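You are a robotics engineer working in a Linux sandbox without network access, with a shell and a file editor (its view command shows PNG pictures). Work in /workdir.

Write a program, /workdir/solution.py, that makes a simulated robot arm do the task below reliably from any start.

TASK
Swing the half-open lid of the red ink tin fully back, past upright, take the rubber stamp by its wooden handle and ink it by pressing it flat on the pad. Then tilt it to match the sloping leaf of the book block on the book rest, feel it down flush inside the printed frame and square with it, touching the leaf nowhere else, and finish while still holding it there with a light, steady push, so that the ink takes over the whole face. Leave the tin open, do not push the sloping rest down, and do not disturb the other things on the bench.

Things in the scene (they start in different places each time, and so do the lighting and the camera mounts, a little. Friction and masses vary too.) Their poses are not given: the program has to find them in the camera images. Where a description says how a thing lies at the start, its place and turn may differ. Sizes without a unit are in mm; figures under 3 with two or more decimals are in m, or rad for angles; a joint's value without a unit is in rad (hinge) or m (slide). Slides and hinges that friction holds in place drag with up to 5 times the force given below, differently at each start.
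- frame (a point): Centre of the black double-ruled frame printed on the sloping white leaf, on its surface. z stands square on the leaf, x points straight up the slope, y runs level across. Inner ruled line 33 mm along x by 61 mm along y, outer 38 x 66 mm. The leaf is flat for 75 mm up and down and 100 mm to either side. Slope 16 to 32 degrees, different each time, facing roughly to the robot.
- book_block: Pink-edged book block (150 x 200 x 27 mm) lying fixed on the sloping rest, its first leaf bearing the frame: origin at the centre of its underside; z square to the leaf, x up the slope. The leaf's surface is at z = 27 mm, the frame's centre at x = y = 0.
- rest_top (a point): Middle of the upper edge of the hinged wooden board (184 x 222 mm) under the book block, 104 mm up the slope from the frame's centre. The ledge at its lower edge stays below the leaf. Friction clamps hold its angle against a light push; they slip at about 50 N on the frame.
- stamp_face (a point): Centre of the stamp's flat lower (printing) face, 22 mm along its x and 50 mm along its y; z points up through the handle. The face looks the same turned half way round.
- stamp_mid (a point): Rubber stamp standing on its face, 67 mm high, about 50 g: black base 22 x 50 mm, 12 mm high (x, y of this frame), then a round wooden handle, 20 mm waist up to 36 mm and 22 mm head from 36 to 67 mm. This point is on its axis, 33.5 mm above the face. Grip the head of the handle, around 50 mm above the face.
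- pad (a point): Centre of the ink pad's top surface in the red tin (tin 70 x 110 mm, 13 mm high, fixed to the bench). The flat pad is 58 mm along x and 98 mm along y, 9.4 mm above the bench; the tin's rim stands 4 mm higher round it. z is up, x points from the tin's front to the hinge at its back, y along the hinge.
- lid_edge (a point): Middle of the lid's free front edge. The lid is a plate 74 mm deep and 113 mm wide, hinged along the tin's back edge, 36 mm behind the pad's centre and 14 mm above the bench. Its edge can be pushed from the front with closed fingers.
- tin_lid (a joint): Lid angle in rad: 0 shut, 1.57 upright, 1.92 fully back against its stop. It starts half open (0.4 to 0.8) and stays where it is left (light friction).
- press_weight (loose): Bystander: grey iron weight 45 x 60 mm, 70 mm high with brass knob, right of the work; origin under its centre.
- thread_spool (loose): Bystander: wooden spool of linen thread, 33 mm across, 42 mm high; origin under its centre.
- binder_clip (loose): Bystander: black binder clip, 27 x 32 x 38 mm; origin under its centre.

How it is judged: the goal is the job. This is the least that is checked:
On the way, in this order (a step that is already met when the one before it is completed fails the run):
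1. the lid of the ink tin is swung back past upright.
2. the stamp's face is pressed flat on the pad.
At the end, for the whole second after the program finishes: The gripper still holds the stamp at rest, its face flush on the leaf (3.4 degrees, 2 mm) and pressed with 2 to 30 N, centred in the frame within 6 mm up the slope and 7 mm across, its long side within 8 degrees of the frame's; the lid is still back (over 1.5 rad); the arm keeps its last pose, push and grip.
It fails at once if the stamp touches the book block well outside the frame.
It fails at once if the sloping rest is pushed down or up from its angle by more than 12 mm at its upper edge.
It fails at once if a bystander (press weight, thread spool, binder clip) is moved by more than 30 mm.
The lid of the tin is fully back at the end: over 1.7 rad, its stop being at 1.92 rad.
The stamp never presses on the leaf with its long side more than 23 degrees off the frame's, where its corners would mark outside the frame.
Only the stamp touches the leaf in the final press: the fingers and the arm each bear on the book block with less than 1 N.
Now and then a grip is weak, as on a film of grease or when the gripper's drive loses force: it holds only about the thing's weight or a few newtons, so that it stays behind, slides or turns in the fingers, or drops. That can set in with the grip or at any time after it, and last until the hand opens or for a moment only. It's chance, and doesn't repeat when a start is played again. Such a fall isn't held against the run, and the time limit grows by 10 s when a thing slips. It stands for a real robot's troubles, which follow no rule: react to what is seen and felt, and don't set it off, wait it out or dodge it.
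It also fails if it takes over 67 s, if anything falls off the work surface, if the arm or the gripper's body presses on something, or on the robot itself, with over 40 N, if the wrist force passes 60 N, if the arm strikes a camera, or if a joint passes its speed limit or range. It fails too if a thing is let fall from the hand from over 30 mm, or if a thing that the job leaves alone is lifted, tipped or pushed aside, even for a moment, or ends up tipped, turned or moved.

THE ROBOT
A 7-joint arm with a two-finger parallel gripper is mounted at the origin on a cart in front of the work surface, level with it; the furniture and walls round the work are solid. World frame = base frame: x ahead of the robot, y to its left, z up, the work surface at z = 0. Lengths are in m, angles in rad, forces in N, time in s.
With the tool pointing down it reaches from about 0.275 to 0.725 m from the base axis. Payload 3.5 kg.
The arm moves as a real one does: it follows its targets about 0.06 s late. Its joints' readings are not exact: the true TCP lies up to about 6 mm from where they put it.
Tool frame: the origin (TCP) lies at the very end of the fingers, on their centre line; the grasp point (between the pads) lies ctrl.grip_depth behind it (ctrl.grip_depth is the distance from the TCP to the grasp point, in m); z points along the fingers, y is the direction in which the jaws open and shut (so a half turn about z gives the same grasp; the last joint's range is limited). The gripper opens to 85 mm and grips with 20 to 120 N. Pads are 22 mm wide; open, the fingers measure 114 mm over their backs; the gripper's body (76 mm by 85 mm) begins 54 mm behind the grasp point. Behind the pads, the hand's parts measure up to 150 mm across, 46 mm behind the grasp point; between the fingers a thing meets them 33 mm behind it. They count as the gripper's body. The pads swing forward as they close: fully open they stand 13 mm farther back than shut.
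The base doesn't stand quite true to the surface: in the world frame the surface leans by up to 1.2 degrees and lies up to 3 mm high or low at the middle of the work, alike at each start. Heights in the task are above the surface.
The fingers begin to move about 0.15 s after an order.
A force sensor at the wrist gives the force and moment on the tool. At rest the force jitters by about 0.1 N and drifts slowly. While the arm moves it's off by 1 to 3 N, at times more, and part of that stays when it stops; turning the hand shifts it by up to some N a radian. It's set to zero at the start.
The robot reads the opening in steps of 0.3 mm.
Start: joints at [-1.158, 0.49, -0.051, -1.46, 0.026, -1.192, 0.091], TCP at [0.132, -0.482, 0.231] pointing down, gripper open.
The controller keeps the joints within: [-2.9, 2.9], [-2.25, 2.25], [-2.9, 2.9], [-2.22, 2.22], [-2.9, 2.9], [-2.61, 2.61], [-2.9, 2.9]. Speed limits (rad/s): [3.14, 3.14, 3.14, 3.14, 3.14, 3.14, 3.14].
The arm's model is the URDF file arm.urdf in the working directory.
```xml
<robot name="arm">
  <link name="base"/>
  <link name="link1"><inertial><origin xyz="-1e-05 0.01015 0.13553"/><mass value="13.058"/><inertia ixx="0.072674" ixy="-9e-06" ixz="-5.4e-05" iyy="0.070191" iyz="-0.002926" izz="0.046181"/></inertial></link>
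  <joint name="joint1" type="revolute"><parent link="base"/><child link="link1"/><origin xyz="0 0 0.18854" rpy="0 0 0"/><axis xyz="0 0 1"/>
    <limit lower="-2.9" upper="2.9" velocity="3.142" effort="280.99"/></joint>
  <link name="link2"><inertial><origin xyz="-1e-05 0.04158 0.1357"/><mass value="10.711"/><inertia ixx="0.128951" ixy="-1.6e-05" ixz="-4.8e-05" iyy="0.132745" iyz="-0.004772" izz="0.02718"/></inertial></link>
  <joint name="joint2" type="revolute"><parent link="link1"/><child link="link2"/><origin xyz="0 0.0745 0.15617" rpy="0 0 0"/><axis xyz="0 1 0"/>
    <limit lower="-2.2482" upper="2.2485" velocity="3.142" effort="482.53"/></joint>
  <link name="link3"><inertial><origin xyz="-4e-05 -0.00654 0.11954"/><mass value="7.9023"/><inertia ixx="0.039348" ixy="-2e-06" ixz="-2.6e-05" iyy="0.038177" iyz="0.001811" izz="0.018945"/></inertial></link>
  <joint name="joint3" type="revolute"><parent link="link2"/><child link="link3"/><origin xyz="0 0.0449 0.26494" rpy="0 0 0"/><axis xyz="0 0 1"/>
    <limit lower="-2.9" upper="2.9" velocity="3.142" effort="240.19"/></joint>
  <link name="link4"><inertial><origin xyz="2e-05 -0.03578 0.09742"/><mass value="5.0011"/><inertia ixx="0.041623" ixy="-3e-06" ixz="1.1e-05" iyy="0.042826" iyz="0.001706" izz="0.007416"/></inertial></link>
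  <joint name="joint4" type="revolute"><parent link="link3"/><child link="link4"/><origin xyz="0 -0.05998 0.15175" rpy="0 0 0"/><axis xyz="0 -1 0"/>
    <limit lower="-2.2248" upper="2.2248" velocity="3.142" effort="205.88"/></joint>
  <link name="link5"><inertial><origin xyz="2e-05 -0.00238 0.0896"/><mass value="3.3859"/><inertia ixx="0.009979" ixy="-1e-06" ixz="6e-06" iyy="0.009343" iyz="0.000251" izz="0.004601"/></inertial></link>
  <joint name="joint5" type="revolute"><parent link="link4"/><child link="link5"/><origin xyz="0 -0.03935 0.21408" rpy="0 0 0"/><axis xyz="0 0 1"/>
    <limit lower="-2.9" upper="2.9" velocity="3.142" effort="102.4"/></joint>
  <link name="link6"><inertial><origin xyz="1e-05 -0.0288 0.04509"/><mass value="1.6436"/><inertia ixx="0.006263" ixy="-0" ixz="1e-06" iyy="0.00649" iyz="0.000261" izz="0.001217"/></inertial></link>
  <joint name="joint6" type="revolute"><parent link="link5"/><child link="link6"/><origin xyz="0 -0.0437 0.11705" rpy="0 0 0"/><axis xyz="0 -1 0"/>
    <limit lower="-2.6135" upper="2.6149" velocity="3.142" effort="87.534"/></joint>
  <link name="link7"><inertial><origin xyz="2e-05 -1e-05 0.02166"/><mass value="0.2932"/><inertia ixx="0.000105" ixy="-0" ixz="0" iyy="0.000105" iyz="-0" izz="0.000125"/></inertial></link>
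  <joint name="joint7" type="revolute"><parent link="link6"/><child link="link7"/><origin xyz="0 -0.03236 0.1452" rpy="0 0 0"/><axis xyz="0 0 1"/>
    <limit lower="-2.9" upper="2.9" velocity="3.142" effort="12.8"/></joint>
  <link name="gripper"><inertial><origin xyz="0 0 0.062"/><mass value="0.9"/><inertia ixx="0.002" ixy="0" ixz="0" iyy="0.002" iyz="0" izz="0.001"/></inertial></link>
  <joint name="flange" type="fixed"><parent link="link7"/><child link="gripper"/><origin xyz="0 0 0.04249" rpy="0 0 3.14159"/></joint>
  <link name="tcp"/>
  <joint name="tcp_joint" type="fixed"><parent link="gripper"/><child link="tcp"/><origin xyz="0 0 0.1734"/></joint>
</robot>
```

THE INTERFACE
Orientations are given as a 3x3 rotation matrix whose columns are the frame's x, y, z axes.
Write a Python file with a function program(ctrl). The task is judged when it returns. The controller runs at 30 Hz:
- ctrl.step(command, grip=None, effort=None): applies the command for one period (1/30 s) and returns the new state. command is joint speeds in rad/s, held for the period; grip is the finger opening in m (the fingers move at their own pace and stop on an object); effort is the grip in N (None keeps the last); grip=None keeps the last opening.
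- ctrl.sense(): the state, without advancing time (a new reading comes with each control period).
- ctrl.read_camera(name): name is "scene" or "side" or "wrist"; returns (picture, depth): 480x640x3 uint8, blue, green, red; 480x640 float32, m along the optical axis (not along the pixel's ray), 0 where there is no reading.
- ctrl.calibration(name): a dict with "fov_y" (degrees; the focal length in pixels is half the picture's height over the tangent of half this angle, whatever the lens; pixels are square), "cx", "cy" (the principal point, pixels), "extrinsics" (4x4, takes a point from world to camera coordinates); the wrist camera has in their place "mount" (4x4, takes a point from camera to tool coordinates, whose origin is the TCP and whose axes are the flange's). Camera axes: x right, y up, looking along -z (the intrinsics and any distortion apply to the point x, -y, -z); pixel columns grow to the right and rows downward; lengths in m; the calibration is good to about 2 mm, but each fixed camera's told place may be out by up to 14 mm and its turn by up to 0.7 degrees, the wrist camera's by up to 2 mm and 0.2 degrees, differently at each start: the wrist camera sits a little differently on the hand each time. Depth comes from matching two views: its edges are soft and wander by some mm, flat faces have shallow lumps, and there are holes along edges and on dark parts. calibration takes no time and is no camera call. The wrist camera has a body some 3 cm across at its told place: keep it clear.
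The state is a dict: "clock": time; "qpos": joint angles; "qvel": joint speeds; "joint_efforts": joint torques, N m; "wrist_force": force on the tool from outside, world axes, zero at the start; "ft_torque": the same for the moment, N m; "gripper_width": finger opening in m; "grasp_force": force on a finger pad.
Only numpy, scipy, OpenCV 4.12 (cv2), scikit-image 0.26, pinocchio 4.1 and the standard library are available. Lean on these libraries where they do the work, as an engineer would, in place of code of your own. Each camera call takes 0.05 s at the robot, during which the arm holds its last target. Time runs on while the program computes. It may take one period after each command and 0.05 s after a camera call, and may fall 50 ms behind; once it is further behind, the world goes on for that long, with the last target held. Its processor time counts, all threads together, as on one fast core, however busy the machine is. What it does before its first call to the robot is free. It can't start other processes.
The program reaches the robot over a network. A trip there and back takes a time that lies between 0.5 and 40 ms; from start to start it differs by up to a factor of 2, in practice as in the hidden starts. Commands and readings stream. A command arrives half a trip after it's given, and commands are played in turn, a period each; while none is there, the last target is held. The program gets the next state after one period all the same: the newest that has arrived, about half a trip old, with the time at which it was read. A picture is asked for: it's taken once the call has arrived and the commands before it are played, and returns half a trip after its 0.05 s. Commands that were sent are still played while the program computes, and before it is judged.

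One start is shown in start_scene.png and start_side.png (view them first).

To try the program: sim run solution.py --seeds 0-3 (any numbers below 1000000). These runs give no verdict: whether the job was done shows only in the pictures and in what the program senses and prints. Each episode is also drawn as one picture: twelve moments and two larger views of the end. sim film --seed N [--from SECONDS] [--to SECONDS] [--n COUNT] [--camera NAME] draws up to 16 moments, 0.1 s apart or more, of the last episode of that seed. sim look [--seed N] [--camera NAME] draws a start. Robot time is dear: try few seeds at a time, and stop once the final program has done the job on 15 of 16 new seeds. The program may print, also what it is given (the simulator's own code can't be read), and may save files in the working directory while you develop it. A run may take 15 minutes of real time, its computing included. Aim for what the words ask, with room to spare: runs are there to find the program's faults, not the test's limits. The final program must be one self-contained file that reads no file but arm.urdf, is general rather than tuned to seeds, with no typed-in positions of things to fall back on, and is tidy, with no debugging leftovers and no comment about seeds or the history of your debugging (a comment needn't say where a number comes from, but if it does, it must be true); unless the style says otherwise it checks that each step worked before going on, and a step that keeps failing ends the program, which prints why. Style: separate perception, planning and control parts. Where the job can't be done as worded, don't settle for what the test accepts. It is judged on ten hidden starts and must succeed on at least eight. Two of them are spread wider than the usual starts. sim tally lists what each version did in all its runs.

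```bash
cd /workdir; ls -la; sim --help; nproc; python3 -V
```

View /workdir/start_scene.png

View /workdir/start_side.png

```text
total 764
drwxr-xr-x  3 agent agent   4096 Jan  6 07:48 .
drwxr-xr-x 23 root  root    4096 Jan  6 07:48 ..
-rw-r--r--  1 agent agent   3506 Jan  1  1970 arm.urdf
drwxr-xr-x  2 agent agent   4096 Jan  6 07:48 pics
-rw-r--r--  1 agent agent 469855 Jan  1  1970 start_scene.png
-rw-r--r--  1 agent agent 291682 Jan  1  1970 start_side.png
usage: sim [-h] {run,look,film,tally} ...

positional arguments:
  {run,look,film,tally}

options:
  -h, --help            show this help message and exit
4
Python 3.13.15
```

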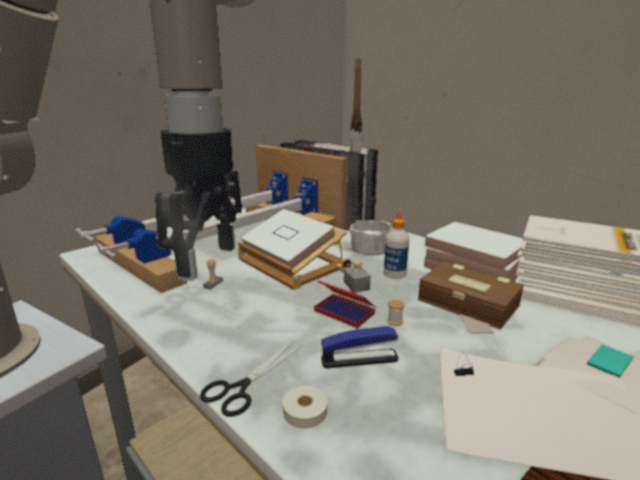

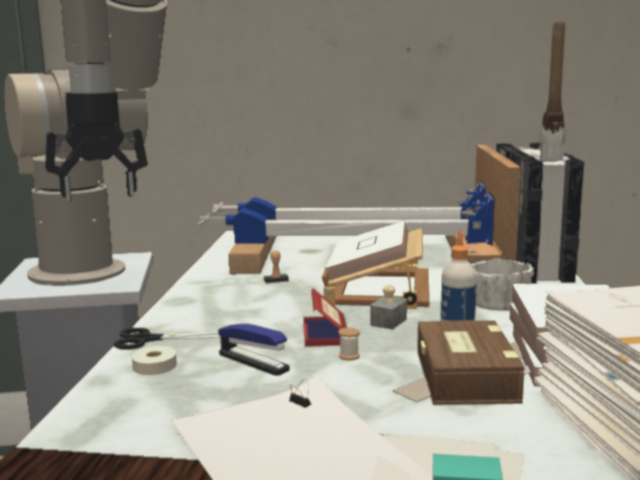

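```bash
cd /workdir; for c in run look film tally; do sim $c --help; done; ls pics; cat arm.urdf | head -5; for s in 1 2 3 4 5 6; do sim look --seed $s; done; ls pics
```

```text
usage: sim run [-h] [--seeds SEEDS] [--film] program

positional arguments:
  program

options:
  -h, --help     show this help message and exit
  --seeds SEEDS
  --film
usage: sim look [-h] [--seed SEED] [--camera CAMERA]

options:
  -h, --help       show this help message and exit
  --seed SEED
  --camera CAMERA
usage: sim film [-h] [--seed SEED] [--from START] [--to STOP] [--n N]
                [--camera CAMERA]

options:
  -h, --help       show this help message and exit
  --seed SEED
  --from START
  --to STOP
  --n N
  --camera CAMERA
usage: sim tally [-h] [program]

positional arguments:
  program

options:
  -h, --help  show this help message and exit
<robot name="arm">
  <link name="base"/>
  <link name="link1"><inertial><origin xyz="-1e-05 0.01015 0.13553"/><mass value="13.058"/><inertia ixx="0.072674" ixy="-9e-06" ixz="-5.4e-05" iyy="0.070191" iyz="-0.002926" izz="0.046181"/></inertial></link>
  <joint name="joint1" type="revolute"><parent link="base"/><child link="link1"/><origin xyz="0 0 0.18854" rpy="0 0 0"/><axis xyz="0 0 1"/>
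    <limit lower="-2.9" upper="2.9" velocity="3.142" effort="280.99"/></joint>
picture: /workdir/pics/look_1.png
picture: /workdir/pics/look_2.png
picture: /workdir/pics/look_3.png
picture: /workdir/pics/look_4.png
picture: /workdir/pics/look_5.png
picture: /workdir/pics/look_6.png
look_1.png
look_2.png
look_3.png
look_4.png
look_5.png
look_6.png
```

```bash
cd /workdir; python3 -c "
import cv2,numpy as np
I=[cv2.imread(f'pics/look_{i}.png') for i in range(1,7)]
print(I[0].shape)
cv2.imwrite('pics/m.png',np.vstack([np.hstack(I[0:2]),np.hstack(I[2:4]),np.hstack(I[4:6])]))"
```

View /workdir/pics/m.png

```text
(480, 640, 3)
```

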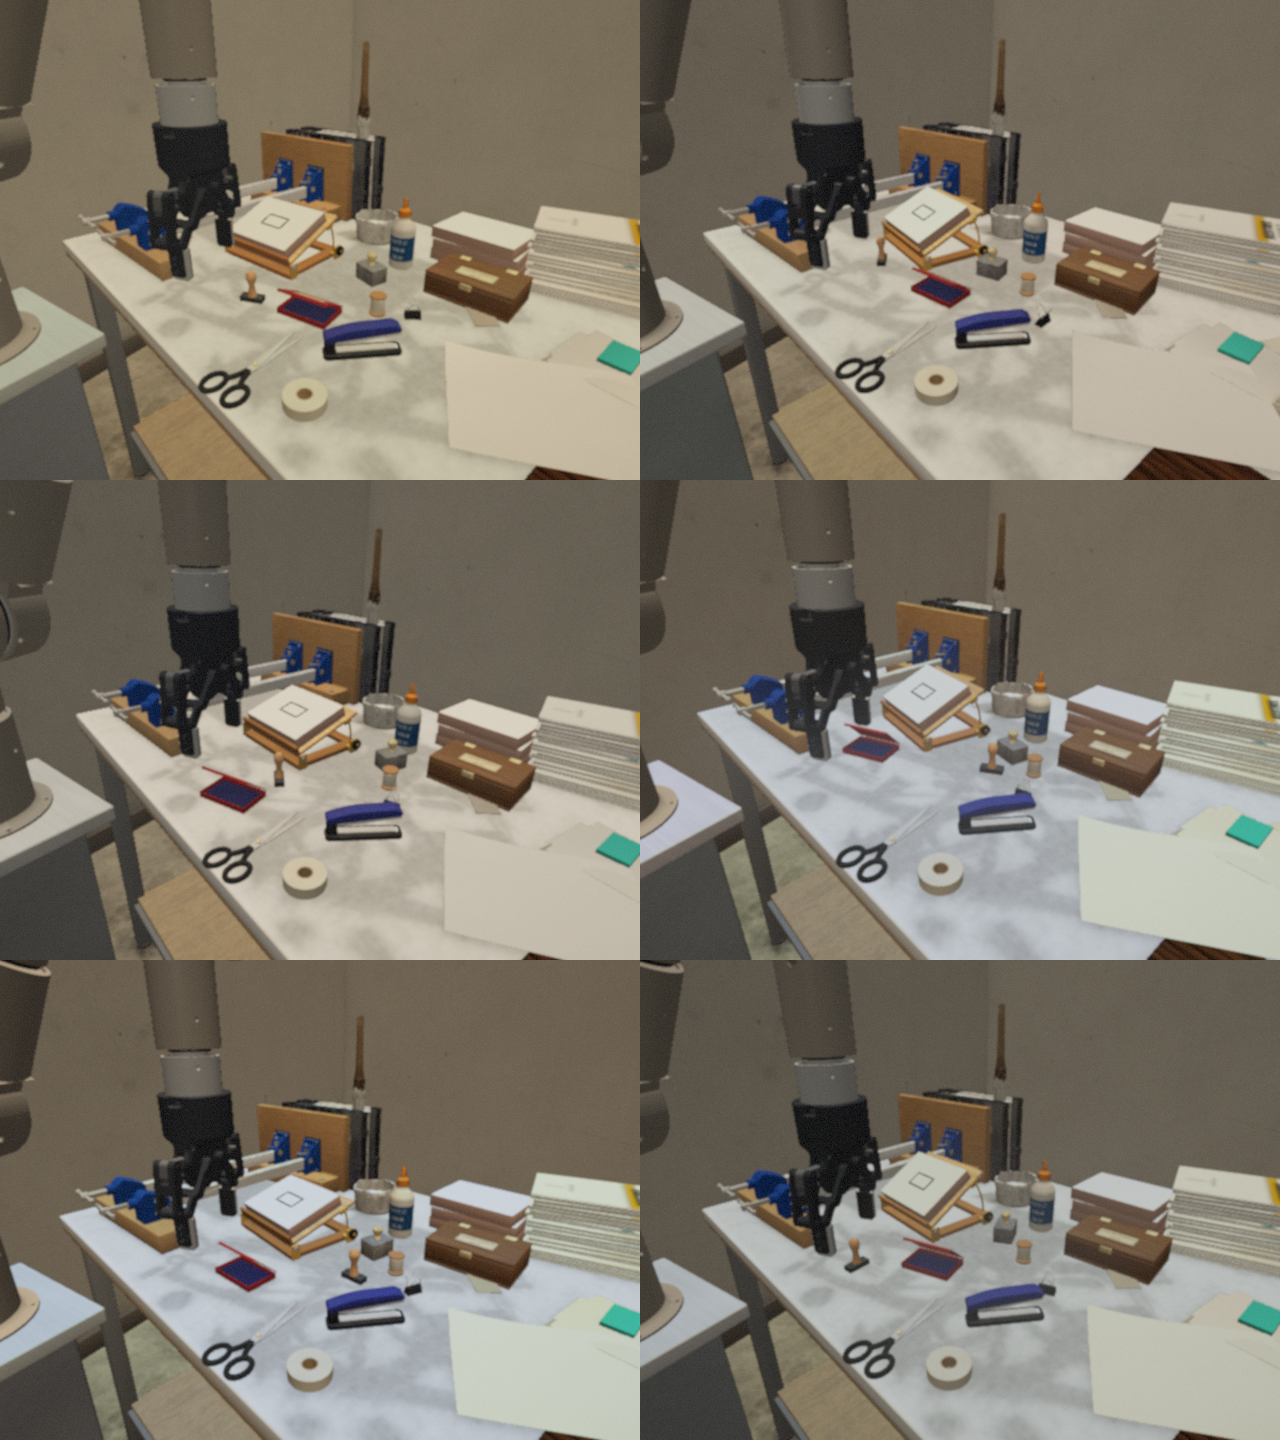

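```bash
cd /workdir; mkdir -p data dev; cat > dev/dump.py <<'E'
import numpy as np, pickle
def program(ctrl):
    d={}
    for n in ("scene","side","wrist"):
        d[n]=(ctrl.read_camera(n),ctrl.calibration(n)); print(n,d[n][1])
    print(ctrl.sense(), ctrl.grip_depth, [a for a in dir(ctrl) if a[0]!='_'])
    pickle.dump(d,open('data/d0.pkl','wb'))
E
sim run dev/dump.py --seeds 1; ls data pics
```

```text
seed 1: ran (1.56 s)
  peaks (forces smoothed over 0.04 s; joint_speed as a share of its limit): {'wrist_N': 0.07, 'joint_speed': 0.0}
  printed:
    scene {'fov_y': 59.918294139364, 'cx': 316.04664645353057, 'cy': 241.11797643975265, 'extrinsics': array([[ 0.55731826, -0.83028258, -0.0052148 , -0.60855849],
           [ 0.33378078,  0.21828712,  0.91702842, -0.18605857],
           [-0.7602544 , -0.51281728,  0.39878776, -0.73087865],
           [ 0.        ,  0.        ,  0.        ,  1.        ]])}
    side {'fov_y': 35.97892838253708, 'cx': 325.59484027256667, 'cy': 252.7354691038983, 'extrinsics': array([[ 0.99127219, -0.13025897, -0.02029892, -0.55124668],
           [ 0.05841064,  0.29592888,  0.95342241,  0.00847183],
           [-0.11818479, -0.94628679,  0.30095458, -1.65986127],
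           [ 0.        ,  0.        ,  0.        ,  1.        ]])}
    wrist {'fov_y': 49.40161020030401, 'cx': 315.87851016589667, 'cy': 237.47964681771683, 'mount': array([[-3.00738645e-04,  9.53779214e-01,  3.00508103e-01,
             7.85307040e-02],
           [ 9.99999938e-01,  3.42641792e-04, -8.67397328e-05,
            -2.51381886e-03],
           [-1.85697189e-04,  3.00508058e-01, -9.53779258e-01,
            -1.41618186e-01],
           [ 0.00000000e+00,  0.00000000e+00,  0.00000000e+00,
             1.00000000e+00]])}
    {'clock': 0.2417, 'qpos': array([-1.15773209,  0.48990699, -0.04905608, -1.46661621,  0.02667328,
           -1.19227861,  0.09109405]), 'qvel': array([-0.00047175, -0.00077482, -0.00050166,  0.00055304,  0.00021286,
            0.00062761, -0.00010639]), 'joint_efforts': array([ 6.67953055e-01, -7.51573391e+01, -7.07745106e+00,  2.29704592e+01,
           -1.94517171e+00, -1.80917653e-02, -5.41264518e-03]), 'wrist_force': array([-0.00984186,  0.07185123,  0.05973006]), 'ft_torque': array([-0.00588434,  0.00218605, -0.00702708]), 'grasp_force': 0.0, 'gripper_width': 0.08550500000000001} 0.0187 ['IKError', 'calibration', 'grip_depth', 'read_camera', 'sense', 'step']
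1 run
data:
d0.pkl

pics:
look_1.png
look_2.png
look_3.png
look_4.png
look_5.png
look_6.png
m.png
```

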